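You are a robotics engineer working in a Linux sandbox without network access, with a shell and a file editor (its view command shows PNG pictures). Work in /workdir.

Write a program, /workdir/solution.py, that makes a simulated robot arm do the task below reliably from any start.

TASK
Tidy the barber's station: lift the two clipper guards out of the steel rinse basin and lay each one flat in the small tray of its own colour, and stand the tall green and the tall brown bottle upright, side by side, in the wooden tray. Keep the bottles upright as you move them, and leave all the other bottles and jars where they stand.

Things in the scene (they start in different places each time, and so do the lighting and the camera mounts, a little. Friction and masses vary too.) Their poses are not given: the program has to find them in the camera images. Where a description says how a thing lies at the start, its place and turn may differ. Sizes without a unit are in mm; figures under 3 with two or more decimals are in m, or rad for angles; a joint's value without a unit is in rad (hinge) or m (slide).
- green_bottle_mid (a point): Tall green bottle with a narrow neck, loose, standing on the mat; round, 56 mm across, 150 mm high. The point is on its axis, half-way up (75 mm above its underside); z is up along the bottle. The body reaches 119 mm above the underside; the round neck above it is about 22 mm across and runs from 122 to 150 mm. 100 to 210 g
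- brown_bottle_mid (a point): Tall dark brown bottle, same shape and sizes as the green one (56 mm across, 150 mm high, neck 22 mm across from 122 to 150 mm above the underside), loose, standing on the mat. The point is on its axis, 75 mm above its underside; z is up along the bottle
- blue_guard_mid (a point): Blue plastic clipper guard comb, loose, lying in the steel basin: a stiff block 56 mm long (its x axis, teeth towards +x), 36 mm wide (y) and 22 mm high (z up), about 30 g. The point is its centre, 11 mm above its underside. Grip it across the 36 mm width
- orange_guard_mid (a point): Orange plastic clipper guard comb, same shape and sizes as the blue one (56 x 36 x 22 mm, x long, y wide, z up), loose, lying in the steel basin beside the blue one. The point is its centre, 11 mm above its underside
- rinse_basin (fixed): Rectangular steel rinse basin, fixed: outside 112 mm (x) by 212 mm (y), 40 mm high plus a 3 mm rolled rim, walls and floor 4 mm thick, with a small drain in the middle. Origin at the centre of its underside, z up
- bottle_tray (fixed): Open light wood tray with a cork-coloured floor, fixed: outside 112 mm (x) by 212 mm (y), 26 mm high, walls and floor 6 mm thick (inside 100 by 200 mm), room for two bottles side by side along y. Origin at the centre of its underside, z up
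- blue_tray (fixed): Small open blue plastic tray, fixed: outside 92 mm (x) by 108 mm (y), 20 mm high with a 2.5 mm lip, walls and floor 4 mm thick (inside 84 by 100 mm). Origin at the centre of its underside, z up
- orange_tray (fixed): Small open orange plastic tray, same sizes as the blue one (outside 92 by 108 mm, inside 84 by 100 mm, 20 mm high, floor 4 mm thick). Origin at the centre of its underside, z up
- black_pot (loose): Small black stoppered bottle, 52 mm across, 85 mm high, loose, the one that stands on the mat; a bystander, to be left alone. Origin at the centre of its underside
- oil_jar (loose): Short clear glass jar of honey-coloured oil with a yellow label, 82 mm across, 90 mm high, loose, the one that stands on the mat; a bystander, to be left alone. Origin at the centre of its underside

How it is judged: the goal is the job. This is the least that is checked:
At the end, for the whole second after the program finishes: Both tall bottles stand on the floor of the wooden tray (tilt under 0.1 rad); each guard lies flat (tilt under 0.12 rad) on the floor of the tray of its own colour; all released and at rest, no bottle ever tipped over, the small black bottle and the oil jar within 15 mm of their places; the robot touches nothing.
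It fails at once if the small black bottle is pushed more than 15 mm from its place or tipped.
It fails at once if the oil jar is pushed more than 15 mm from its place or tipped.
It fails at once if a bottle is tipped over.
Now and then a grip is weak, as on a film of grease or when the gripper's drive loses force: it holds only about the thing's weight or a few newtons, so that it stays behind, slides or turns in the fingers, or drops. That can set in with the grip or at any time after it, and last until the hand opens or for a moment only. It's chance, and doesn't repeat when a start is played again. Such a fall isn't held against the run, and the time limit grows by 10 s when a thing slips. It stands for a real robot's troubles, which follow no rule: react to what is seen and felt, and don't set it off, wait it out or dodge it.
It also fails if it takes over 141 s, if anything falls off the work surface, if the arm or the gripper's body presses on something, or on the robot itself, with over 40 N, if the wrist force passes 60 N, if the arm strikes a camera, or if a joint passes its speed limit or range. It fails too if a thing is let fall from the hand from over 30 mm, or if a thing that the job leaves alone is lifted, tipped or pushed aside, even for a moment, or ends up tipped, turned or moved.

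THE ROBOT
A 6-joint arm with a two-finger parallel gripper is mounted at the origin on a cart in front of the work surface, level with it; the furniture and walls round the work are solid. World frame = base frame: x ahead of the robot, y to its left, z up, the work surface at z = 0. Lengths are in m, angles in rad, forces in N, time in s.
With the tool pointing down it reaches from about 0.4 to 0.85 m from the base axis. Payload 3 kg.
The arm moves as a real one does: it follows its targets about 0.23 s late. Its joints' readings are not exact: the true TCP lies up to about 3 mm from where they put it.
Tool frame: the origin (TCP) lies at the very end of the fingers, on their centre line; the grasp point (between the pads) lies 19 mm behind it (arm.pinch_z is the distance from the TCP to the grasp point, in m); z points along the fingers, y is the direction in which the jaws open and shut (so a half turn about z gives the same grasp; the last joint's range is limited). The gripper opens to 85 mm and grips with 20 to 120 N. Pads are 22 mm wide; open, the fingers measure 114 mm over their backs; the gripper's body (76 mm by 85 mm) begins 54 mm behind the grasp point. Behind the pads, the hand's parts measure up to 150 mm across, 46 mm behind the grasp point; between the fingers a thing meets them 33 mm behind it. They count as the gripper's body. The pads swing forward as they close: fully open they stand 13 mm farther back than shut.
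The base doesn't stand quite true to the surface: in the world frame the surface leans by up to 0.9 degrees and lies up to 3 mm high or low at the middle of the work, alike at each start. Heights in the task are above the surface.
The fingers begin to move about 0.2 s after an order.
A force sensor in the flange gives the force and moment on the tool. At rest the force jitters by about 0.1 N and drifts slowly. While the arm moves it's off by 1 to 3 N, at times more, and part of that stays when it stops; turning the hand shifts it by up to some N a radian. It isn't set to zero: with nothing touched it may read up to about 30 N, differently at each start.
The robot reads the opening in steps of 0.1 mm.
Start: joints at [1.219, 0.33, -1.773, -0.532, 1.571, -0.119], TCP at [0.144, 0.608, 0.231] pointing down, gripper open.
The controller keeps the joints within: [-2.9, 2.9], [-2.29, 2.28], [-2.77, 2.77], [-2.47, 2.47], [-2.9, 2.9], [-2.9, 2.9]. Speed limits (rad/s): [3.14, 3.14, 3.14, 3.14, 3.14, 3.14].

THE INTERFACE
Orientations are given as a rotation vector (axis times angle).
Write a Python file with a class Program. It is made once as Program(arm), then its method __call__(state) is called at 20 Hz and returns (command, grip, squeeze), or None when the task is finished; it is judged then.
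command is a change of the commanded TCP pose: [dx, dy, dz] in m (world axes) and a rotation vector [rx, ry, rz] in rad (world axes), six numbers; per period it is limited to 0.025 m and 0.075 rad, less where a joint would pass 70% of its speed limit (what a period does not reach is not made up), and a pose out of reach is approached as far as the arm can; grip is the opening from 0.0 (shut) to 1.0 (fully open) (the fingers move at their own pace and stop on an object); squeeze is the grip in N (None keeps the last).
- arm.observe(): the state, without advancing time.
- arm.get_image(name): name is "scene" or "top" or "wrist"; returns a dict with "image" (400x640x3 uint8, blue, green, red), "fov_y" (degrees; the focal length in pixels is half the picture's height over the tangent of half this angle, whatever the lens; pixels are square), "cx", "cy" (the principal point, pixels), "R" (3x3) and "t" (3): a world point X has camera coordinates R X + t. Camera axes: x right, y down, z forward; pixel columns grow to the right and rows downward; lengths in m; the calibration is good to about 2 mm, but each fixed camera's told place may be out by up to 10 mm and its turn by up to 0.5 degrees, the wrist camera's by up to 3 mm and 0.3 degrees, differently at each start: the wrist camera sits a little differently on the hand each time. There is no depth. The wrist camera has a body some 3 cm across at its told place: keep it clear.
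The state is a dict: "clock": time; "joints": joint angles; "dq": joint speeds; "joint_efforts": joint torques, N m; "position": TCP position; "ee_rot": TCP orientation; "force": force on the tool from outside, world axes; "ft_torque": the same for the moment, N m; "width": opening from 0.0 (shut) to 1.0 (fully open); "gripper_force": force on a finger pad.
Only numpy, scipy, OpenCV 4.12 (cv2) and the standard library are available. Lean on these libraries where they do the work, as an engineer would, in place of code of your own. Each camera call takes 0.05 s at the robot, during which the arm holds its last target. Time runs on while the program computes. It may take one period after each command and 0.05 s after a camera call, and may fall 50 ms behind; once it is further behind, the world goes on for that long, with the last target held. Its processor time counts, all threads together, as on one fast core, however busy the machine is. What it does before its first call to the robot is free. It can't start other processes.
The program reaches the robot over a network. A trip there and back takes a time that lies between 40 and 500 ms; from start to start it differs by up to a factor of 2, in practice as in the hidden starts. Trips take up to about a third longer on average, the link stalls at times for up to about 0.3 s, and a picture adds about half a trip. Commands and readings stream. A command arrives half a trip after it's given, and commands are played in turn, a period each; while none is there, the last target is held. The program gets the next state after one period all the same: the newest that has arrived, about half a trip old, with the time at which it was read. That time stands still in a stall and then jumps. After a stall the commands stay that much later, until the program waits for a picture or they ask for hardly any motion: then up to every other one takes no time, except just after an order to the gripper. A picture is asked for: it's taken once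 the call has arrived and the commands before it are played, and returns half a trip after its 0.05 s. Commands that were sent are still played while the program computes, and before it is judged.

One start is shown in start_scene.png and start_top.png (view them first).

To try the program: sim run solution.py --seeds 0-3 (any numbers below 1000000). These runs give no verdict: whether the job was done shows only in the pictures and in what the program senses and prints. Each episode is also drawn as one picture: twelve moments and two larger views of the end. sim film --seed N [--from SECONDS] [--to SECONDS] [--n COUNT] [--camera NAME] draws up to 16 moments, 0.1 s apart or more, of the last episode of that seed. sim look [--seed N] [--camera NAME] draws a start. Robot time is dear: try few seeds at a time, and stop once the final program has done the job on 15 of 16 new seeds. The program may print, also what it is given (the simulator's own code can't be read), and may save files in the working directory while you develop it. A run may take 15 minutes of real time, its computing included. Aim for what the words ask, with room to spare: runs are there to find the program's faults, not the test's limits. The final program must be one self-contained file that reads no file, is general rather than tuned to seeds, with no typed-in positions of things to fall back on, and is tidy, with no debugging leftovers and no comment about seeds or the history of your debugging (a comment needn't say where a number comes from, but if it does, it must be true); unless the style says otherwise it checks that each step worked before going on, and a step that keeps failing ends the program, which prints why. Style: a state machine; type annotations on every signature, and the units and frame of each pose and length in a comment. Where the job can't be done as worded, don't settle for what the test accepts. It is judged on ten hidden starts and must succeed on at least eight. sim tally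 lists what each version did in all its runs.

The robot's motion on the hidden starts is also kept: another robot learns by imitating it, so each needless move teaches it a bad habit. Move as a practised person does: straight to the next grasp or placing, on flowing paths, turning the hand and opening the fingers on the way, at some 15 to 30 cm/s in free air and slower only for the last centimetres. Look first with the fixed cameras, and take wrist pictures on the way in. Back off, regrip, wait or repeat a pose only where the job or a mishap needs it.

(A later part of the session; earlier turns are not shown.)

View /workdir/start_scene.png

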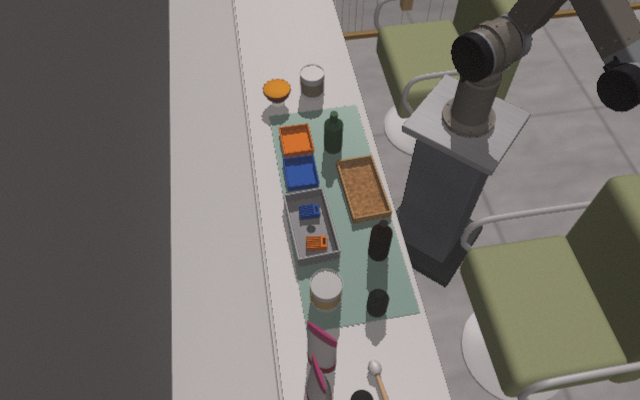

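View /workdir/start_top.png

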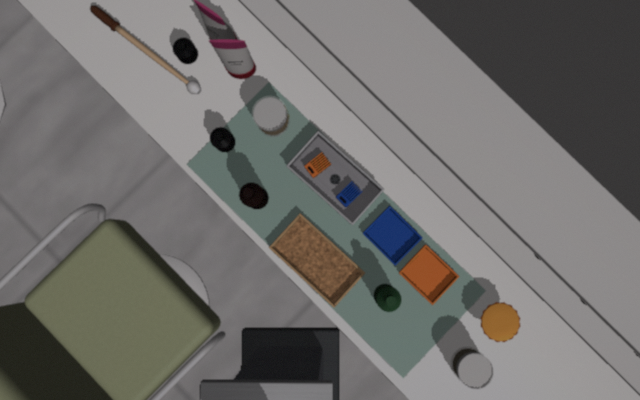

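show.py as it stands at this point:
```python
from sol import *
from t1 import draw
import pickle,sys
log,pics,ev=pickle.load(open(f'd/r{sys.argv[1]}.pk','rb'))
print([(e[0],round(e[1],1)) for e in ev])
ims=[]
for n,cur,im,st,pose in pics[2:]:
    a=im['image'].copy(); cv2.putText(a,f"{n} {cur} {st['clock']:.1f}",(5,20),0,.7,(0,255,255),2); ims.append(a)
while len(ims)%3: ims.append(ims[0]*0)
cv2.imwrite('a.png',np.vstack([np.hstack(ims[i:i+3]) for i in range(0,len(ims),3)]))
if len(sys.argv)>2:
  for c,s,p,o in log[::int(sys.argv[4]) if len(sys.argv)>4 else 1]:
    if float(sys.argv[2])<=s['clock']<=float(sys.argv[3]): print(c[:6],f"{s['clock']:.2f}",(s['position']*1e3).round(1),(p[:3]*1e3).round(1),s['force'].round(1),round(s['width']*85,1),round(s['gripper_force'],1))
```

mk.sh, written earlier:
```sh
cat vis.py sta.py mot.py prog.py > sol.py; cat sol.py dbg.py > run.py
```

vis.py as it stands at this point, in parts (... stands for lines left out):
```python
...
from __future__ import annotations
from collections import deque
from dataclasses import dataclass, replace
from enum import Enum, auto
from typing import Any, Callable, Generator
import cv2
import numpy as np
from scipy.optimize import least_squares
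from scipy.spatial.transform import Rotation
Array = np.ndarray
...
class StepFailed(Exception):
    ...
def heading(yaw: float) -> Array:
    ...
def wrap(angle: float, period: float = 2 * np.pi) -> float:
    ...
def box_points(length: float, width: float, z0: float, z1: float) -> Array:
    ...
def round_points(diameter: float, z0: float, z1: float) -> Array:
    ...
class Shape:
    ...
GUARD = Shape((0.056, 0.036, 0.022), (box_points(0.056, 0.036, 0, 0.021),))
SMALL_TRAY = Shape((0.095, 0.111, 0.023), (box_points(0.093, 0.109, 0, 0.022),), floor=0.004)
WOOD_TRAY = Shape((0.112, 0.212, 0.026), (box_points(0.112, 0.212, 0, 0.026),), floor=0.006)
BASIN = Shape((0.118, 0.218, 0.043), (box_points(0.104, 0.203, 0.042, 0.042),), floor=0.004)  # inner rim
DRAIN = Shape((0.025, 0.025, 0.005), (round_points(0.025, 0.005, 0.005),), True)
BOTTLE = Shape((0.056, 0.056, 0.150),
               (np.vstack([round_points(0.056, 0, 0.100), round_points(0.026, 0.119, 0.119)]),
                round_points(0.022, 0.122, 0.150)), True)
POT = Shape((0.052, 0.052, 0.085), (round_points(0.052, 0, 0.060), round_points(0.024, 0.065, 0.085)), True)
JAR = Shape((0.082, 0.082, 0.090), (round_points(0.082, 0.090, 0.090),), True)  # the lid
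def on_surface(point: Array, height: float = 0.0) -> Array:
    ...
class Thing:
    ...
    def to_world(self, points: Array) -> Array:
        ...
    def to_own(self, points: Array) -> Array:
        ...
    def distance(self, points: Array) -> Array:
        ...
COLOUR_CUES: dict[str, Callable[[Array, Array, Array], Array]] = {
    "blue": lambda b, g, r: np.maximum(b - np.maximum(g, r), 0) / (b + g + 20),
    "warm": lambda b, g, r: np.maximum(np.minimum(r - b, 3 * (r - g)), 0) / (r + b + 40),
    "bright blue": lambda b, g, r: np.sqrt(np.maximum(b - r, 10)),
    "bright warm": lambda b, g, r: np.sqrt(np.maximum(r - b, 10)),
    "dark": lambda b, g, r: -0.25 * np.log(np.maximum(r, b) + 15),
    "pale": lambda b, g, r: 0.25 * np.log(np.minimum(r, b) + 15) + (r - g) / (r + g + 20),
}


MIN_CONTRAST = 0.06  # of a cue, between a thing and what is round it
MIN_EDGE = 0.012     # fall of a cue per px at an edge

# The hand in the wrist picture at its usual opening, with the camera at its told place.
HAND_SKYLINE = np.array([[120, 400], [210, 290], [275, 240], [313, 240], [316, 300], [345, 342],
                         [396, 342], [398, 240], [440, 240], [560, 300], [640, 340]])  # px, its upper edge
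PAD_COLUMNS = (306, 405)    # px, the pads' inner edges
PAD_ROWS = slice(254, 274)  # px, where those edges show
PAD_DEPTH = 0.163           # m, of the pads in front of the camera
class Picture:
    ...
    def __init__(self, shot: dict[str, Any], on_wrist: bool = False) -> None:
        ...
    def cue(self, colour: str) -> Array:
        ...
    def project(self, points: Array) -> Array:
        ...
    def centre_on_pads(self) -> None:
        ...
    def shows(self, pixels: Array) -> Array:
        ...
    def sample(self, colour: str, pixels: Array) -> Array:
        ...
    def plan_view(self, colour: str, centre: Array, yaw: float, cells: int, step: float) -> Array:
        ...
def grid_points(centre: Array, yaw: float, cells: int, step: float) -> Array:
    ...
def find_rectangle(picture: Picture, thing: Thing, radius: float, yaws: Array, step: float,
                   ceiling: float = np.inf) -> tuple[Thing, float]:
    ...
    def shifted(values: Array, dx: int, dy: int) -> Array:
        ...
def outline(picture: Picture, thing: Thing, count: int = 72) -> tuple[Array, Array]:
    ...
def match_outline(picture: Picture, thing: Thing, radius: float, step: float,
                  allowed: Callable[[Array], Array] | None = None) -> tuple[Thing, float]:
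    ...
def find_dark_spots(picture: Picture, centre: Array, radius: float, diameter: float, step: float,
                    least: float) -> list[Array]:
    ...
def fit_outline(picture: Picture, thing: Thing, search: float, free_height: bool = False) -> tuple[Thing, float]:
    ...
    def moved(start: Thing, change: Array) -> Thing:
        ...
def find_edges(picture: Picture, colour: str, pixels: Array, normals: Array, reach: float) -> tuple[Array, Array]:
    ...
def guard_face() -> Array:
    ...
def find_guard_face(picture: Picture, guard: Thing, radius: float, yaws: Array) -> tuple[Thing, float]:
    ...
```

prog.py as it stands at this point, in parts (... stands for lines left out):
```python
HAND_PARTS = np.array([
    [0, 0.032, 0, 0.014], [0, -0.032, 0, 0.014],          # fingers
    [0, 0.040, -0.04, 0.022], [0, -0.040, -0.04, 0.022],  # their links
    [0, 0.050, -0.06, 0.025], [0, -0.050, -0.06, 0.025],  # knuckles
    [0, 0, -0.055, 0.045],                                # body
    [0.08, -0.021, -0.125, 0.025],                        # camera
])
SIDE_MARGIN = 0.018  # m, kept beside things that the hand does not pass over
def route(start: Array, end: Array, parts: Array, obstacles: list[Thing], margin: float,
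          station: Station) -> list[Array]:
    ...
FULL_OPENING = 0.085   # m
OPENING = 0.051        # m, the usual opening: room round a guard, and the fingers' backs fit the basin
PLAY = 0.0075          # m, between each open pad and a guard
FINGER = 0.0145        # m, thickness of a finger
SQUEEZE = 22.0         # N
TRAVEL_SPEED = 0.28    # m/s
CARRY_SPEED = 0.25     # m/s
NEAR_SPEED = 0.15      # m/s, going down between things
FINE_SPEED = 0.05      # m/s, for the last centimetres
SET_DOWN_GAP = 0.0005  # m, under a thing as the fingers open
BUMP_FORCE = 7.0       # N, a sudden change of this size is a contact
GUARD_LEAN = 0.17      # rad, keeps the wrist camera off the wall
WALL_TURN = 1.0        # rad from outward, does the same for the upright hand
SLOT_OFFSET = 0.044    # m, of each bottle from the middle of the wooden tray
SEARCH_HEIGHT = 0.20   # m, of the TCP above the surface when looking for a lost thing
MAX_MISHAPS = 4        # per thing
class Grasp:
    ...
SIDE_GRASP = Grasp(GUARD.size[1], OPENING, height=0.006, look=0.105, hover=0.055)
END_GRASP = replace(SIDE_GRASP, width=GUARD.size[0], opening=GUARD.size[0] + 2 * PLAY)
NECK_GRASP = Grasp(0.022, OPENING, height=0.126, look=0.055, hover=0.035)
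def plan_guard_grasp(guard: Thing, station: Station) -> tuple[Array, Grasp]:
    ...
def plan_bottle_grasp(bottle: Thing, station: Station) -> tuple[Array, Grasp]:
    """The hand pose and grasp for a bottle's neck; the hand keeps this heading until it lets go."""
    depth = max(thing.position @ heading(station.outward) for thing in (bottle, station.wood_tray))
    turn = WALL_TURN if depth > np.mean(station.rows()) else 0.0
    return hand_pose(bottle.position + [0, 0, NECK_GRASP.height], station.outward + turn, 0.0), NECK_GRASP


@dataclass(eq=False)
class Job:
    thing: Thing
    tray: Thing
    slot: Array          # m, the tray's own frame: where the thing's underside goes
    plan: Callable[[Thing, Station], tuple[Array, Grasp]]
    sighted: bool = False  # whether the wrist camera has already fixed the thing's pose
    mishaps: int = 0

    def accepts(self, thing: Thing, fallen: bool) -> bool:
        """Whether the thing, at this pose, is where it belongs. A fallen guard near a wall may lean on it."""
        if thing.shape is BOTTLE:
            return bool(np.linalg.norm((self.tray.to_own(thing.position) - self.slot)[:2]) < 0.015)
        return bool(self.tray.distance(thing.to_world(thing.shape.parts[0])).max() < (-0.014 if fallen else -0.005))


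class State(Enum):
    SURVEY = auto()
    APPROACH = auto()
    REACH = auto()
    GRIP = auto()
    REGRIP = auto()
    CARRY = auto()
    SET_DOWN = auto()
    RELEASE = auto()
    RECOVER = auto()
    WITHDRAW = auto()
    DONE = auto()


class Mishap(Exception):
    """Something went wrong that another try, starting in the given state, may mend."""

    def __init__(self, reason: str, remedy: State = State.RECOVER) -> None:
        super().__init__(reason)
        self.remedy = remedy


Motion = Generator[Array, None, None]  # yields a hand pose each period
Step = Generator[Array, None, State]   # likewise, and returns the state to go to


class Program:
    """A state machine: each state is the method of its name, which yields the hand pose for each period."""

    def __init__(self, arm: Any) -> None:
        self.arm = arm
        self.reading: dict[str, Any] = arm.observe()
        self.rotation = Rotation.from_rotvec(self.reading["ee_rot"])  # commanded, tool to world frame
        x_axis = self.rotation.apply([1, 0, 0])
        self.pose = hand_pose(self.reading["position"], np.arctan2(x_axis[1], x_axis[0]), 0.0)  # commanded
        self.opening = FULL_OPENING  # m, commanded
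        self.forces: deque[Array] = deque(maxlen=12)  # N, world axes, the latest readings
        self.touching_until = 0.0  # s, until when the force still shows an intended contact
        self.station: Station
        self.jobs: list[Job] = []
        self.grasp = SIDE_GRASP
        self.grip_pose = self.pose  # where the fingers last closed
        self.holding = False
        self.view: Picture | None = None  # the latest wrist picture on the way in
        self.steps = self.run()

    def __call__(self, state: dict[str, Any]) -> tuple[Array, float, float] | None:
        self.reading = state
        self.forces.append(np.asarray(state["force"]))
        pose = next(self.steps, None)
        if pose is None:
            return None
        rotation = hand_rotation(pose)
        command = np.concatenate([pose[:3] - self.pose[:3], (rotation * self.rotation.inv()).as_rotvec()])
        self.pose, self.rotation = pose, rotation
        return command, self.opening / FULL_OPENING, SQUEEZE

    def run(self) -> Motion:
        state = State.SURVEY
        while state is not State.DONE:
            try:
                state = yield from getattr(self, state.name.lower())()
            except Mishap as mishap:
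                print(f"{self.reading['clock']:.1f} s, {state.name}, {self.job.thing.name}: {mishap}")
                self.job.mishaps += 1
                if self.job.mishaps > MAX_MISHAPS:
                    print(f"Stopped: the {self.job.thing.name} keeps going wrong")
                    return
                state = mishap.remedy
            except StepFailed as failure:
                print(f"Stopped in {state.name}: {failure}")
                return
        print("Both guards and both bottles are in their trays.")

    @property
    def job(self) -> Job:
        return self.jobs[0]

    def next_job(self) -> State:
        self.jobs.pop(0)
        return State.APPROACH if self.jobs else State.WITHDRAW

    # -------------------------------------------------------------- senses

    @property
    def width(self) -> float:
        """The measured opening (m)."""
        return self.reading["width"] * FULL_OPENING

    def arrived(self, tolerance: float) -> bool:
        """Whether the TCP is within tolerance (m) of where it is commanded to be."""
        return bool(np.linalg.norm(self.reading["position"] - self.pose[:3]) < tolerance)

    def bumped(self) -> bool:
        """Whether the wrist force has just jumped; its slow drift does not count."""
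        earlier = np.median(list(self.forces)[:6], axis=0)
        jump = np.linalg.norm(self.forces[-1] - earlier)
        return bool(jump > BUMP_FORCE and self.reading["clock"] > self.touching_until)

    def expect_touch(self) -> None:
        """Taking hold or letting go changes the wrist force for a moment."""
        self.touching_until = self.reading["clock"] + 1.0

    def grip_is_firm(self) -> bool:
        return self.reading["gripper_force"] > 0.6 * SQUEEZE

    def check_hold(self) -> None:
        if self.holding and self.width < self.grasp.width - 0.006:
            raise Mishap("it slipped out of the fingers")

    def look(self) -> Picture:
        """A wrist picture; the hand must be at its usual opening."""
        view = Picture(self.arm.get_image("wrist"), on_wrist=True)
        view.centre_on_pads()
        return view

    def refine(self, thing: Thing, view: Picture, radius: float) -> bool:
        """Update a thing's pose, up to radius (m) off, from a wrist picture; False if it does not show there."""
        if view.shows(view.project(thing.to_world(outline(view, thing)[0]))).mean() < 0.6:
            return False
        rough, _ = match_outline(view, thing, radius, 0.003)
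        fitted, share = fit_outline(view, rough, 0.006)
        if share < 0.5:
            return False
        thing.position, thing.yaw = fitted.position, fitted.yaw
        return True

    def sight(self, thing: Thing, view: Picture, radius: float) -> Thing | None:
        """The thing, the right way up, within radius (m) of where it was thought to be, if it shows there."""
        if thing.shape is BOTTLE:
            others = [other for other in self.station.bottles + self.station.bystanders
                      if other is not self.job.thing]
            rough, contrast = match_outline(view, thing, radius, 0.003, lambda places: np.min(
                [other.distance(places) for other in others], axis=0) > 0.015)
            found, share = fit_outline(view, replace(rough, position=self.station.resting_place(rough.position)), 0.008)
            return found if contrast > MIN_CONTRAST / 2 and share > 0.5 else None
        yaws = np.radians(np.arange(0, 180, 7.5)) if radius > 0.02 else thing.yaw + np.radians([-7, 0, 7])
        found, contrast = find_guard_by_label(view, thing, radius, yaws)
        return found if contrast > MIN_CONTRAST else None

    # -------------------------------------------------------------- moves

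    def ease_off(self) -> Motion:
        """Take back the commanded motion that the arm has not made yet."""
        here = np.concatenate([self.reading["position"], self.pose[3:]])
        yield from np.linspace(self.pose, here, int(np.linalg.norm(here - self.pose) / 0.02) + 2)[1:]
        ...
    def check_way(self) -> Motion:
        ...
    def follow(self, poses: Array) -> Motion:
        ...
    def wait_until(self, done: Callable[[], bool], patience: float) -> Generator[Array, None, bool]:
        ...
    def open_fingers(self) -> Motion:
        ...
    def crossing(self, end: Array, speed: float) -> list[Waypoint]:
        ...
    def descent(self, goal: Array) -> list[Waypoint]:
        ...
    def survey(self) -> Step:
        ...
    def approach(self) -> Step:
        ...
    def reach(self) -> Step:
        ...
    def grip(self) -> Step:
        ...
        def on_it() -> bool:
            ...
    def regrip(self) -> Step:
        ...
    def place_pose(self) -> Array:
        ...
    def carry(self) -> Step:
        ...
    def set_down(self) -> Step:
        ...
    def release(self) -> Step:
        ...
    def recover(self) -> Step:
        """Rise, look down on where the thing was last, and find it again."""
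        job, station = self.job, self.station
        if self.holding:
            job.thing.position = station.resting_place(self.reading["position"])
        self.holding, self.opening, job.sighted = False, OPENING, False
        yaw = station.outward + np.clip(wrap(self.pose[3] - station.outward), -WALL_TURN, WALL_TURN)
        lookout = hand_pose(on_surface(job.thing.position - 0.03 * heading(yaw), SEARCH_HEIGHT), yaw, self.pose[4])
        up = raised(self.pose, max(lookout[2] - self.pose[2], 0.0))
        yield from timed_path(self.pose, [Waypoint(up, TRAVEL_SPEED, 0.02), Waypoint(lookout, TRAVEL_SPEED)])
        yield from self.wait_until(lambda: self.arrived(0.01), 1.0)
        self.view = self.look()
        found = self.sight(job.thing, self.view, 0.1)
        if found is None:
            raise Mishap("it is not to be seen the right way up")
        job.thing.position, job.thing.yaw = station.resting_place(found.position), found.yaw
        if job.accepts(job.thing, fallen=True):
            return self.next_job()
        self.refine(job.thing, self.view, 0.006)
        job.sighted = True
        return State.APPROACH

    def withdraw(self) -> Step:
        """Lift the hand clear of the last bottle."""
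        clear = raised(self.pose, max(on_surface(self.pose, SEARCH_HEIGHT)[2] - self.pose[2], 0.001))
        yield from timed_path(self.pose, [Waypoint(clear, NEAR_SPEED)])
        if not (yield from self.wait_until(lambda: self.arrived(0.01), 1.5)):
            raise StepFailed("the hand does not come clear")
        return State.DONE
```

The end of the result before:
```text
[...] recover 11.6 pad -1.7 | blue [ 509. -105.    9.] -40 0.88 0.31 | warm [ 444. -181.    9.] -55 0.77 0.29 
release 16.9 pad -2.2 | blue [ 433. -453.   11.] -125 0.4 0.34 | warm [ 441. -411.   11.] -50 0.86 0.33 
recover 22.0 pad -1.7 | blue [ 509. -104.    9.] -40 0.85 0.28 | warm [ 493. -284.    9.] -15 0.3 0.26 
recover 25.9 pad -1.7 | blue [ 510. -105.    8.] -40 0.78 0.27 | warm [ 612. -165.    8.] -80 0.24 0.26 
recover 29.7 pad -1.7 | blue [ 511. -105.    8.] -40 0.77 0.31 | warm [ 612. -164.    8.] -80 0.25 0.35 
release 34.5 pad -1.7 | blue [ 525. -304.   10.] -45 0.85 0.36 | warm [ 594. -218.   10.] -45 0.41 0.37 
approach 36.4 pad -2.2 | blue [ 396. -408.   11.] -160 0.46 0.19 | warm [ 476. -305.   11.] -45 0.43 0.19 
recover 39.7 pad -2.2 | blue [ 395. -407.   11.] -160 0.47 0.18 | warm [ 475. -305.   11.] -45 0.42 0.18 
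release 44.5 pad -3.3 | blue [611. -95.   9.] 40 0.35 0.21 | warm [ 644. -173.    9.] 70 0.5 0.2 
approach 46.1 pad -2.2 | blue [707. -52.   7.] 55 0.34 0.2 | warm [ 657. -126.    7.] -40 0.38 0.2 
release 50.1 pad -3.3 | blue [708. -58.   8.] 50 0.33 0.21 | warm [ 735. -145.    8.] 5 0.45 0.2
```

```bash
cd /workdir; python3 - <<'E'
def rep(s,a,b,n=1):
    assert s.count(a)>=1,a
    return s.replace(a,b)
s=open('vis.py').read()
s=rep(s,"MIN_EDGE = 0.012 ","MIN_LIKENESS = 0.6   # correlation with a guard's face\nMIN_EDGE = 0.012 ")
open('vis.py','w').write(s)
s=open('prog.py').read()
a=s.index("        yaws = np.radians(np.arange(0, 180, 7.5))"); b=s.index("    # -------------------------------------------------------------- moves")
s=s[:a]+'''        turns = np.arange(0, 360, 6) if radius > 0.02 else np.array([-5, 0, 5, 175, 180, 185])  # degrees
        found, likeness = find_guard_face(view, thing, radius, thing.yaw + np.radians(turns))
        return found if likeness > MIN_LIKENESS else None

    def search_widely(self, guard: Thing, view: Picture) -> Thing | None:
        """A guard found by its colour alone, in the wrist picture or else by the fixed cameras."""
        for camera in ("wrist", "top", "scene"):
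            picture = view if camera == "wrist" else Picture(self.arm.get_image(camera))
            found, contrast = find_rectangle(picture, guard, 0.25, np.radians(np.arange(0, 180, 10)), 0.004)
            if contrast > 2 * MIN_CONTRAST:
                return found
        return None

'''+s[b:]
a=s.index("        if found is None:\n            raise Mishap(\"it is not to be seen the"); b=s.index("    def withdraw")
s=s[:a]+'''        right_way_up = found is not None
        if found is None and job.thing.shape is GUARD:
            found = self.search_widely(job.thing, self.view)
        if found is None:
            raise Mishap("it is not to be seen the right way up")
        job.thing.position, job.thing.yaw = station.resting_place(found.position), found.yaw
        if right_way_up and job.accepts(job.thing, fallen=True):
            return self.next_job()
        job.sighted = self.refine(job.thing, self.view, 0.006) or right_way_up
        return State.APPROACH

'''+s[b:]
open('prog.py','w').write(s)
E
sh mk.sh; sim run run.py --seeds 0-2
```

```text
seed 0: ran (30.92 s)
  peaks (forces smoothed over 0.04 s; joint_speed as a share of its limit): {'wrist_N': 2.85, 'joint_speed': 0.34}
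  printed:
    d/r3.pk
      4.5 refine orange guard True [ 2.1 -1.7  0. ]
      5.9 refine orange tray True [-1.  -2.1  0. ]
      6.0 refine blue guard True [ 0.3 -0.3  0. ]
      9.0 sight orange guard (array([-2.2, -0.5,  0. ]), np.float64(0.0))
      14.5 sight blue guard (array([-0.7, -0.7,  0. ]), np.float64(0.0))
      16.1 refine bottle True [-2.   0.6  0. ]
      17.2 refine wooden tray True [-1.4  3.   0. ]
    17.9 s, CARRY, bottle: the grip has gone weak
      21.9 sight bottle (array([0.2, 0.1, 0. ]), np.float64(0.0))
      23.5 refine bottle True [-3.8 -0.1  0. ]
      24.9 refine wooden tray True [-0.4 -1.7  0. ]
      27.8 sight bottle (array([-0.4, -0.2,  0. ]), np.float64(0.0))
    Both guards and both bottles are in their trays.
seed 1: ran (27.89 s)
  peaks (forces smoothed over 0.04 s; joint_speed as a share of its limit): {'wrist_N': 3.54, 'joint_speed': 0.28}
  printed:
    d/r2.pk
      4.5 refine orange guard True [  1.4 -13.2   0. ]
      5.8 refine orange tray False [0. 0. 0.]
      5.8 refine blue guard True [ 0.1 -1.   0. ]
      9.2 sight orange guard (array([1.3, 1.5, 0. ]), np.float64(0.0))
      14.2 sight blue guard (array([0.7, 0.7, 0. ]), np.float64(0.0))
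      15.7 refine bottle True [-4.2  2.5  0. ]
      16.8 refine wooden tray True [-0.6 -0.9  0. ]
      19.5 sight bottle (array([ 2. ,  0.7, -0. ]), np.float64(0.0))
      21.2 refine bottle True [-1.2  3.   0. ]
      22.2 refine wooden tray True [ 0.5 -2.   0. ]
      25.2 sight bottle (array([ 1.2,  0.4, -0. ]), np.float64(0.0))
    Both guards and both bottles are in their trays.
seed 2: ran (29.25 s, 0.06 s of it while the program computed)
  peaks (forces smoothed over 0.04 s; joint_speed as a share of its limit): {'wrist_N': 4.02, 'joint_speed': 0.31}
  printed:
    d/r4.pk
      4.7 refine blue guard True [ -9.9 -10.4   0. ]
      6.0 refine blue tray False [0. 0. 0.]
      6.0 refine orange guard True [-0.1  1.4  0. ]
      9.6 sight blue guard (array([-0.7, -0.7,  0. ]), np.float64(0.0))
      15.0 sight orange guard (array([-0.7, -0.7,  0. ]), np.float64(0.0))
      16.6 refine bottle True [0.4 2.9 0. ]
      17.8 refine wooden tray True [-0.2  1.7  0. ]
      20.6 sight bottle (array([ 0.2, -1. ,  0. ]), np.float64(0.0))
      22.3 refine bottle True [ 1.  -1.5  0. ]
      23.3 refine wooden tray True [0.5 0.4 0. ]
      26.2 sight bottle (array([-1.6, -0.8,  0. ]), np.float64(0.0))
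    Both guards and both bottles are in their trays.
seed 0 drawn, picture: /workdir/pics/film_24_0.png
seed 1 drawn, picture: /workdir/pics/film_24_1.png
seed 2 drawn, picture: /workdir/pics/film_24_2.png
3 run
```

View /workdir/pics/film_24_0.png

```bash
cd /workdir; python3 show.py 3 17.3 19.6; python3 show.py 2 0 14.5 3
```

View /workdir/a.png

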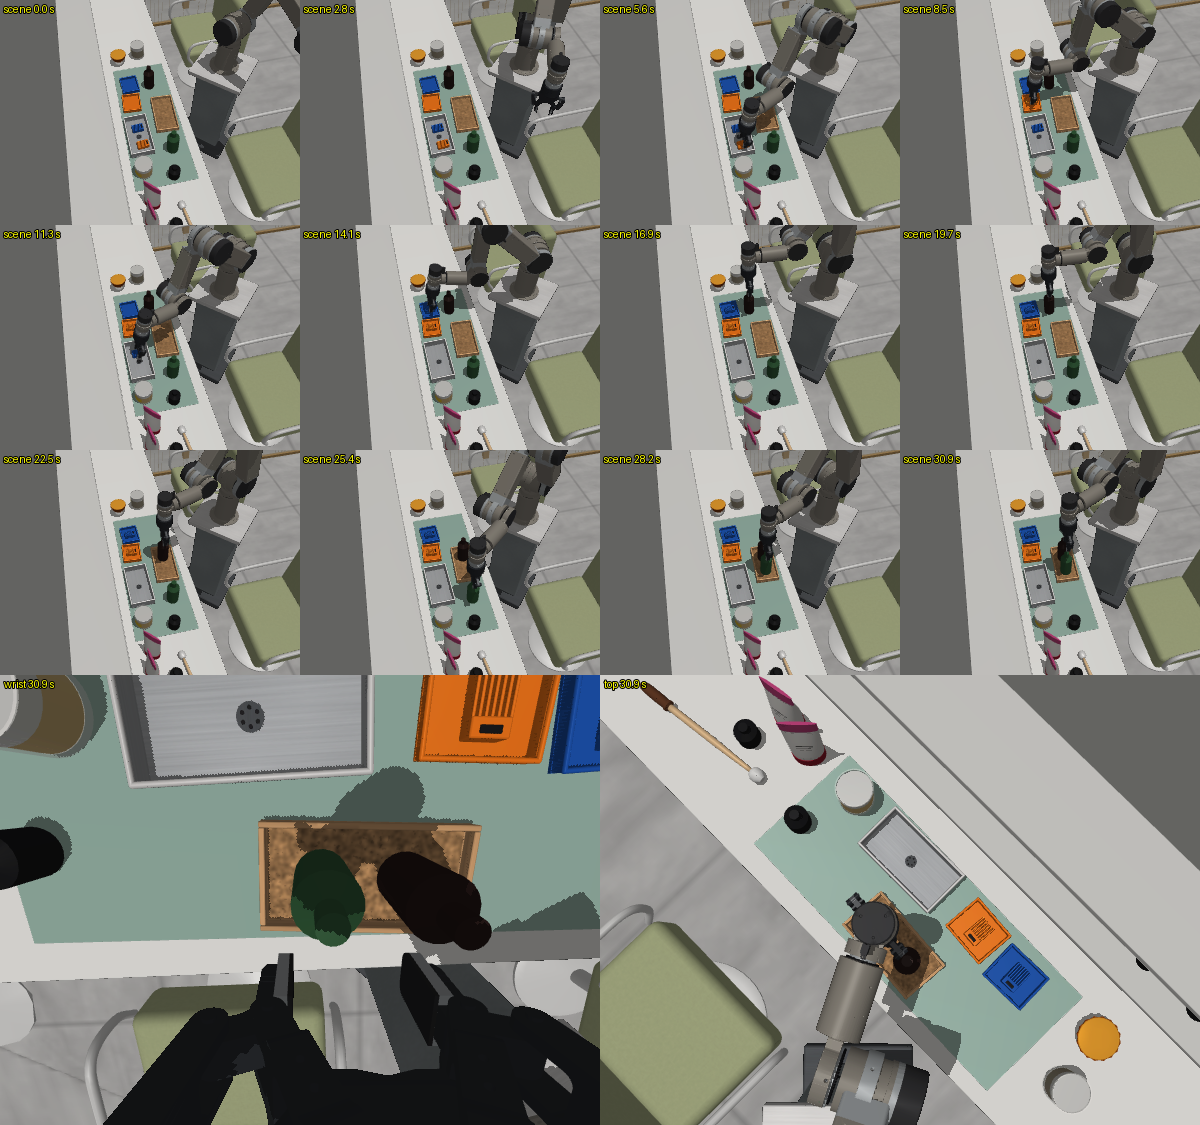

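```text
[('survey', 0.0), ('approach', 0.3), ('reach', 4.5), ('grip', 5.8), ('carry', 6.3), ('set_down', 8.1), ('release', 8.7), ('approach', 9.0), ('reach', 10.3), ('grip', 11.2), ('carry', 11.7), ('set_down', 13.5), ('release', 14.2), ('approach', 14.5), ('reach', 16.1), ('grip', 17.1), ('carry', 17.7), ('regrip', 17.9), ('grip', 19.0), ('carry', 19.6), ('set_down', 20.9), ('release', 21.5), ('approach', 21.9), ('reach', 23.5), ('grip', 24.8), ('carry', 25.4), ('set_down', 26.7), ('release', 27.4), ('withdraw', 27.8)]
grip 17.33 [ 366.6 -290.4  134.1] [ 366.5 -290.4  132.5] [  6.8  -1.4 -13.1] 51.0 0.0
grip 17.38 [ 366.6 -290.4  133.8] [ 366.5 -290.4  132.5] [  6.9  -1.7 -12.9] 51.0 0.0
grip 17.43 [ 366.6 -290.4  133.6] [ 366.5 -290.4  132.5] [  6.7  -1.8 -12.9] 51.0 0.0
grip 17.48 [ 366.6 -290.4  133.4] [ 366.5 -290.4  132.5] [  6.6  -1.8 -13.2] 45.1 0.0
grip 17.53 [ 366.6 -290.4  133.3] [ 366.5 -290.4  132.5] [  6.6  -2.2 -13.7] 36.5 0.0
grip 17.58 [ 366.6 -290.4  133.2] [ 366.5 -290.4  132.5] [  6.3  -2.1 -13.4] 29.1 0.0
grip 17.63 [ 366.6 -290.4  133.2] [ 366.5 -290.4  132.5] [ 5.2 -1.5 -9.1] 21.7 11.5
carry 17.68 [ 366.6 -290.4  133.3] [ 366.5 -290.4  133.7] [  5.3  -1.6 -12.1] 21.4 23.2
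carry 17.73 [ 366.7 -290.3  133.3] [ 366.5 -290.4  135.8] [  5.8  -1.6 -12.9] 21.4 23.1
carry 17.77 [ 366.7 -290.3  133.3] [ 366.5 -290.4  139.9] [  5.9  -1.5 -12.7] 21.4 23.1
carry 17.82 [ 366.7 -290.3  133.3] [ 366.5 -290.4  145.7] [  5.9  -1.8 -12.6] 21.4 23.1
carry 17.88 [ 366.7 -290.2  133.3] [ 366.5 -290.4  153.1] [  5.6  -1.5 -12.5] 21.4 23.0
regrip 17.93 [ 366.7 -290.3  133.3] [ 366.5 -290.4  145.9] [  5.9  -1.5 -13.3] 21.8 9.1
regrip 17.98 [ 366.7 -290.2  133.3] [ 366.5 -290.4  140. ] [  5.9  -1.3 -13.3] 21.9 7.6
regrip 18.03 [ 365.9 -289.4  133.5] [ 366.5 -290.4  135.8] [  7.4  -1.5 -12.9] 21.9 6.1
regrip 18.08 [ 364.6 -287.9  134.7] [ 366.5 -290.4  133.7] [  7.2  -0.2 -14.5] 21.9 5.4
regrip 18.12 [ 364.3 -287.5  137. ] [ 366.5 -290.4  132.5] [  6.9  -0.5 -14.1] 21.9 5.0
regrip 18.18 [ 364.6 -287.9  139.4] [ 366.5 -290.4  132.5] [  6.9  -0.9 -13.9] 21.9 4.5
regrip 18.23 [ 365.  -288.3  140.1] [ 366.5 -290.4  132.5] [  6.   -1.6 -14.1] 21.8 6.6
regrip 18.28 [ 365.1 -288.4  140. ] [ 366.5 -290.4  132.5] [  6.4  -0.6 -13.6] 21.8 7.1
regrip 18.32 [ 365.8 -289.3  140. ] [ 366.5 -290.4  132.5] [  6.7  -1.4 -12.3] 21.8 7.2
regrip 18.38 [ 366.9 -290.4  139.7] [ 366.5 -290.4  132.5] [  6.6  -0.2 -11.5] 21.8 7.3
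regrip 18.38 [ 366.9 -290.4  139.7] [ 366.5 -290.4  132.5] [  6.6  -0.2 -11.5] 21.8 7.3
regrip 18.48 [ 368.1 -291.7  137.9] [ 366.5 -290.4  132.5] [  6.9  -0.7 -12.1] 21.8 7.8
regrip 18.53 [ 368.3 -291.9  137.2] [ 366.5 -290.4  132.5] [  6.9  -0.5 -11. ] 21.8 8.0
regrip 18.57 [ 368.  -291.6  136.3] [ 366.5 -290.4  132.5] [  6.8  -0.5 -11.3] 21.8 8.3
regrip 18.63 [ 367.6 -291.2  135.2] [ 366.5 -290.4  132.5] [  6.5  -0.2 -12.9] 21.8 8.5
regrip 18.68 [ 367.4 -291.   134.7] [ 366.5 -290.4  132.5] [  6.1  -0.  -12. ] 21.8 8.7
regrip 18.73 [ 367.2 -290.8  134.2] [ 366.5 -290.4  132.5] [  6.3  -0.3 -12.2] 21.8 8.8
regrip 18.78 [ 367.1 -290.6  133.9] [ 366.5 -290.4  132.5] [  6.7  -0.2 -12. ] 21.8 8.1
regrip 18.83 [ 367.  -290.5  133.7] [ 366.5 -290.4  132.5] [  6.7  -0.5 -12.1] 21.8 7.3
regrip 18.88 [ 366.9 -290.5  133.6] [ 366.5 -290.4  132.5] [  7.1  -1.2 -12.3] 21.8 7.2
regrip 18.93 [ 366.9 -290.4  133.4] [ 366.5 -290.4  132.5] [  7.6  -1.4 -12.4] 21.8 7.2
regrip 18.98 [ 366.8 -290.3  133.3] [ 366.5 -290.4  132.5] [  7.4  -1.6 -13.1] 22.3 0.3
grip 19.03 [ 366.7 -290.2  133.2] [ 366.5 -290.4  132.5] [  7.2  -1.7 -12.9] 29.0 0.0
grip 19.08 [ 366.7 -290.2  133.1] [ 366.5 -290.4  132.5] [  7.3  -1.6 -12.8] 36.3 0.0
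grip 19.12 [ 366.7 -290.2  133.1] [ 366.5 -290.4  132.5] [  7.5  -1.6 -12.6] 42.5 0.0
grip 19.18 [ 366.7 -290.1  133. ] [ 366.5 -290.4  132.5] [  7.2  -1.5 -12.6] 50.3 0.0
grip 19.23 [ 366.6 -290.1  133. ] [ 366.5 -290.4  132.5] [  7.6  -1.3 -12.6] 50.9 0.0
grip 19.27 [ 366.6 -290.1  133. ] [ 366.5 -290.4  132.5] [  7.3  -1.2 -12.8] 51.0 0.0
grip 19.32 [ 366.6 -290.1  133. ] [ 366.5 -290.4  132.5] [  7.3  -1.1 -13.1] 51.0 0.0
grip 19.37 [ 366.6 -290.1  133. ] [ 366.5 -290.4  132.5] [  7.1  -1.4 -13.1] 46.4 0.0
grip 19.43 [ 366.6 -290.1  133. ] [ 366.5 -290.4  132.5] [  7.3  -1.2 -12.9] 36.5 0.0
grip 19.48 [ 366.6 -290.1  133. ] [ 366.5 -290.4  132.5] [  7.2  -1.1 -13.4] 29.1 0.0
grip 19.52 [ 366.6 -290.1  133. ] [ 366.5 -290.4  132.5] [  8.3  -0.9 -12.8] 22.9 0.1
carry 19.58 [ 366.7 -290.2  133.1] [ 366.5 -290.4  133.7] [  7.7  -0.8 -14.2] 21.4 23.8
[('survey', 0.0), ('approach', 0.3), ('reach', 4.5), ('grip', 5.7), ('carry', 6.1), ('set_down', 8.3), ('release', 8.9), ('approach', 9.2), ('reach', 10.8), ('grip', 11.6), ('carry', 12.0), ('set_down', 13.2), ('release', 13.8), ('approach', 14.2), ('reach', 15.7), ('grip', 16.7), ('carry', 17.2), ('set_down', 18.5), ('release', 19.2), ('approach', 19.5), ('reach', 21.2), ('grip', 22.2), ('carry', 22.7), ('set_down', 24.2), ('release', 24.9), ('withdraw', 25.2)]
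survey 0.00 [144.  607.9 230.7] [144.  607.9 230.7] [ 1.  -7.7 -3.3] 85.0 0.0
approa 0.37 [144.  607.9 230.7] [148.2 602.5 230.3] [ 1.2 -7.8 -3.3] 85.0 0.0
approa 0.53 [144.  607.8 230.8] [160.7 586.  228.9] [ 1.4 -7.  -2.7] 85.0 0.0
approa 0.67 [147.4 602.3 230.5] [181.1 559.3 226.7] [ 0.5 -6.2 -4. ] 67.2 0.0
approa 0.82 [159.8 587.  229.4] [203.4 530.  224.3] [ 0.5 -5.4 -4. ] 51.0 0.0
approa 0.97 [178.3 563.6 227.6] [225.6 500.7 221.9] [ 0.8 -6.9 -3.1] 51.0 0.0
approa 1.12 [200.8 534.7 225.3] [247.9 471.5 219.5] [ 0.5 -7.2 -3.6] 51.0 0.0
approa 1.27 [221.6 507.5 223.1] [270.2 442.2 217. ] [-0.1 -7.3 -3. ] 51.0 0.0
approa 1.42 [243.7 478.6 220.7] [292.4 412.9 214.6] [ 0.2 -7.3 -3.7] 51.0 0.0
approa 1.57 [265.8 449.5 218.3] [314.7 383.7 212.2] [-0.9 -7.4 -4.3] 51.0 0.0
approa 1.72 [286.7 422.  216. ] [337.  354.4 209.8] [-1.7 -7.9 -3.7] 51.0 0.0
approa 1.87 [307.9 394.3 213.7] [359.3 325.1 207.4] [-1.3 -7.5 -1.5] 51.0 0.0
approa 2.02 [331.3 363.8 211.1] [381.5 295.9 205. ] [-1.3 -7.8 -3.7] 51.0 0.0
approa 2.17 [352.4 336.4 208.9] [403.8 266.6 202.5] [-1.4 -7.1 -4.5] 51.0 0.0
approa 2.33 [376.  305.7 206.8] [426.1 237.3 200.1] [-2.  -7.6 -3.5] 51.0 0.0
approa 2.46 [396.3 280.  207.7] [448.3 208.1 197.7] [-3.3 -8.1 -3.7] 51.0 0.0
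approa 2.62 [419.8 249.2 205.8] [470.6 178.8 195.3] [-1.7 -7.  -2.2] 51.0 0.0
approa 2.77 [439.5 219.2 200.5] [492.9 149.6 192.9] [-4.  -6.9 -2.6] 51.0 0.0
approa 2.92 [460.6 189.8 196.9] [515.2 120.3 190.5] [-4.1 -7.8 -4.2] 51.0 0.0
approa 3.07 [483.  160.8 194.7] [537.4  91.  188. ] [-4.7 -6.8 -3.7] 51.0 0.0
approa 3.23 [506.5 130.2 192.3] [559.7  61.8 185.6] [-3.1 -6.1 -4.4] 51.0 0.0
approa 3.37 [527.7 102.8 190.2] [582.   32.5 183.2] [-5.1 -5.9 -3.9] 51.0 0.0
approa 3.52 [550.1  73.7 188. ] [604.2   3.2 180.8] [-5.7 -5.6 -3.4] 51.0 0.0
approa 3.67 [572.9  44.6 186.3] [626.5 -26.  178.4] [-5.1 -5.5 -4. ] 51.0 0.0
approa 3.83 [598.1  13.7 186.1] [648.8 -55.3 176. ] [-4.2 -5.7 -4.4] 51.0 0.0
approa 3.97 [619.2 -13.9 183.8] [671.1 -84.6 173.5] [-5.3 -4.7 -5.6] 51.0 0.0
approa 4.12 [641.6 -43.2 181.6] [ 691.6 -111.5  166. ] [-4.5 -5.4 -2.8] 51.0 0.0
approa 4.27 [664.  -72.4 179.2] [ 700.9 -123.7  142.1] [-4.5 -4.4 -3.6] 51.0 0.0
approa 4.42 [684.  -98.9 171.5] [ 701.9 -125.1  118.4] [-4.4 -5.5 -2.7] 51.0 0.0
reach 4.71 [ 698.2 -120.4  132.2] [ 702.5 -130.7   97.1] [-3.8 -4.6 -4.9] 51.0 0.0
reach 4.86 [ 701.1 -124.4  119.3] [ 703.1 -135.9   75.6] [-4.2 -3.8 -3.1] 51.0 0.0
reach 5.02 [ 702.4 -129.8   99.7] [ 703.3 -138.2   53.6] [-4.3 -4.  -2. ] 51.0 0.0
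reach 5.17 [ 703.  -134.6   78.8] [ 703.3 -138.3   32.2] [-4.8 -3.9 -3. ] 51.0 0.0
reach 5.31 [ 703.2 -137.2   58.4] [ 703.3 -138.3   21.4] [-4.8 -3.6 -3.2] 51.0 0.0
reach 5.47 [ 703.1 -138.1   37.7] [ 703.3 -138.3   14.6] [-4.8 -4.  -3.7] 51.0 0.0
reach 5.61 [ 703.3 -138.3   25.7] [ 703.3 -138.3   13.4] [-5.  -3.6 -3.9] 51.0 0.0
grip 5.76 [ 703.3 -138.4   18. ] [ 703.3 -138.3   13.4] [-4.6 -4.2 -3.4] 51.0 0.0
grip 5.91 [ 703.4 -138.4   15.2] [ 703.3 -138.3   13.4] [-5.1 -3.5 -3.6] 51.0 0.0
grip 6.06 [ 703.4 -138.4   14.4] [ 703.3 -138.3   13.4] [-5.1 -4.1 -3.5] 39.0 0.0
carry 6.21 [ 703.6 -138.5   14.6] [ 703.3 -138.3   21.2] [-5.6 -3.8 -4.3] 35.3 22.3
carry 6.36 [ 703.7 -138.2   14.6] [ 703.2 -138.3   44.5] [-5.6 -3.5 -4.3] 35.3 22.3
carry 6.51 [ 705.1 -138.5   21.7] [ 694.1 -148.3   66.4] [-4.3 -4.4 -5.5] 35.3 22.3
carry 6.66 [ 704.8 -139.8   43. ] [ 671.2 -173.3   68.8] [-5.  -4.1 -4.6] 35.3 22.3
carry 6.81 [ 695.9 -149.9   60.7] [ 646.2 -200.7   68.8] [-3.6 -2.4 -3.7] 35.3 22.3
carry 6.97 [ 674.2 -171.8   65.3] [ 621.2 -228.    68.8] [-4.6 -3.2 -3.5] 35.3 22.3
carry 7.12 [ 651.  -197.7   67.1] [ 596.2 -255.3   68.8] [-5.2 -2.6 -3.3] 35.3 22.3
carry 7.26 [ 627.8 -223.2   67.6] [ 571.2 -282.7   68.8] [-4.2 -4.6 -4.3] 35.3 22.3
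carry 7.41 [ 603.  -250.5   67.7] [ 546.2 -310.    68.8] [-5.2 -4.7 -3.4] 35.3 22.3
carry 7.57 [ 576.6 -279.4   67.8] [ 521.2 -337.4   68.8] [-5.1 -4.1 -4.3] 35.3 22.3
carry 7.71 [ 553.  -305.3   67.8] [ 496.2 -364.7   68.8] [-4.1 -4.2 -3.8] 35.3 22.3
carry 7.86 [ 528.  -332.6   67.9] [ 471.4 -391.8   68.8] [-4.7 -4.7 -4.5] 35.3 22.3
carry 8.01 [ 503.  -360.    67.9] [ 455.6 -409.1   56.7] [-5.  -3.6 -3.8] 35.3 22.3
carry 8.16 [ 479.5 -386.4   67.8] [ 453.4 -411.5   36.9] [-3.7 -4.9 -5.2] 35.3 22.3
set_do 8.31 [ 464.5 -404.7   61. ] [ 453.4 -411.5   29. ] [-5.3 -4.7 -3.5] 35.3 22.3
set_do 8.46 [ 456.7 -409.5   44. ] [ 453.4 -411.5   22.4] [-5.1 -4.9 -3.7] 35.3 22.3
set_do 8.61 [ 453.3 -409.4   31.5] [ 453.4 -411.5   17.5] [-4.9 -3.8 -4.1] 35.3 22.3
set_do 8.77 [ 452.6 -409.8   23.3] [ 453.4 -411.5   17.5] [-4.1 -4.2 -3.8] 35.3 22.3
releas 8.91 [ 453.  -410.5   19.6] [ 453.4 -411.5   17.5] [-5.4 -5.1 -3.9] 35.3 22.3
releas 9.06 [ 453.3 -411.    18.4] [ 453.4 -411.5   17.5] [-4.7 -4.7 -4.1] 35.3 22.3
approa 9.35 [ 453.5 -411.3   18.1] [ 453.4 -411.5   21. ] [-4.8 -4.8 -3.2] 51.0 0.0
approa 9.50 [ 453.5 -411.3   18.1] [ 453.5 -411.3   39.1] [-4.7 -4.6 -3.3] 51.0 0.0
approa 9.64 [ 454.4 -412.3   22.2] [ 464.7 -399.8   55.6] [-4.8 -4.9 -4.8] 51.0 0.0
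approa 9.79 [ 455.7 -413.8   38.5] [ 489.6 -373.9   62.5] [-5.1 -5.7 -3.7] 51.0 0.0
approa 9.94 [ 465.3 -403.3   52.1] [ 517.9 -344.6   70.3] [-5.8 -6.  -4.5] 51.0 0.0
approa 10.09 [ 485.8 -378.    59.7] [ 546.1 -315.3   78.1] [-4.5 -5.3 -4. ] 51.0 0.0
approa 10.24 [ 510.8 -349.8   66.4] [ 574.4 -286.    86. ] [-5.  -5.3 -2.8] 51.0 0.0
approa 10.39 [ 538.5 -321.5   74.2] [ 602.6 -256.7   93.8] [-4.6 -5.8 -4.1] 51.0 0.0
approa 10.54 [ 566.6 -292.6   81.8] [ 628.2 -230.1   97.3] [-5.2 -6.4 -5.2] 51.0 0.0
approa 10.68 [ 593.1 -265.4   88.9] [ 640.5 -217.3   82.1] [-5.4 -6.3 -3.8] 51.0 0.0
reach 10.84 [ 620.5 -239.1   96.7] [ 641.  -216.9   60. ] [-5.  -4.4 -2.3] 51.0 0.0
reach 10.98 [ 632.7 -224.4   83.7] [ 641.  -216.9   38.4] [-4.3 -5.3 -3.4] 51.0 0.0
reach 11.14 [ 637.7 -218.4   63.3] [ 641.  -216.9   24.5] [-4.5 -5.4 -3.4] 51.0 0.0
reach 11.29 [ 638.9 -217.    43.3] [ 641.  -216.9   17.3] [-4.4 -5.4 -3.8] 51.0 0.0
reach 11.44 [ 639.9 -216.9   29.4] [ 641.  -216.9   14.4] [-4.8 -6.2 -3.8] 51.0 0.0
grip 11.59 [ 640.6 -216.7   20.5] [ 641.  -216.9   14.4] [-5.  -5.3 -3.4] 51.0 0.0
grip 11.75 [ 640.9 -216.6   16.4] [ 641.  -216.9   14.4] [-4.5 -4.9 -3.9] 51.0 0.0
grip 11.89 [ 641.  -216.6   15.3] [ 641.  -216.9   14.4] [-4.4 -5.8 -3.6] 46.4 0.0
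carry 12.04 [ 641.3 -216.7   15.4] [ 641.  -216.9   17.8] [-4.6 -6.  -4.1] 35.3 22.2
carry 12.19 [ 641.3 -216.7   15.4] [ 641.  -216.9   35.8] [-4.6 -5.9 -3.6] 35.3 22.2
carry 12.34 [ 642.1 -217.1   18.3] [ 636.3 -221.2   61.9] [-4.2 -5.6 -5.2] 35.3 22.2
carry 12.49 [ 643.3 -217.6   36.2] [ 616.5 -239.4   68.8] [-5.  -5.3 -4.1] 35.3 22.2
carry 12.64 [ 639.4 -218.9   56.6] [ 590.8 -263.1   68.8] [-3.9 -4.1 -3.3] 35.3 22.2
carry 12.79 [ 621.1 -234.5   64.8] [ 565.1 -286.9   68.8] [-4.4 -5.4 -3.1] 35.3 22.2
carry 12.94 [ 596.9 -256.3   66.3] [ 544.9 -305.5   62.3] [-3.7 -3.9 -3.1] 35.3 22.1
carry 13.09 [ 572.6 -279.2   66.6] [ 539.7 -310.3   40.6] [-4.4 -3.1 -3.9] 35.3 22.1
set_do 13.24 [ 554.9 -298.4   64. ] [ 539.7 -310.3   30. ] [-3.6 -4.5 -2.8] 35.3 22.1
set_do 13.39 [ 546.3 -306.5   49.6] [ 539.7 -310.3   23.4] [-5.1 -3.8 -3.7] 35.3 22.1
set_do 13.54 [ 542.2 -308.8   36. ] [ 539.7 -310.3   17.4] [-4.7 -4.3 -3.6] 35.3 22.1
set_do 13.69 [ 539.4 -308.8   25.5] [ 539.7 -310.3   16.2] [-4.5 -4.2 -4.2] 35.3 22.1
releas 13.84 [ 537.8 -308.3   18.2] [ 539.7 -310.3   16.2] [-5.1 -4.1 -4.7] 35.3 22.1
releas 13.99 [ 538.8 -309.3   16.9] [ 539.7 -310.3   16.2] [-4.3 -4.4 -3.7] 35.3 22.1
approa 14.15 [ 539.4 -309.8   16.7] [ 539.7 -310.3   17.5] [-4.6 -4.2 -3.3] 41.2 0.0
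approa 14.43 [ 539.7 -310.1   16.8] [ 539.7 -310.3   29.7] [-5.1 -4.1 -3.8] 51.0 0.0
```

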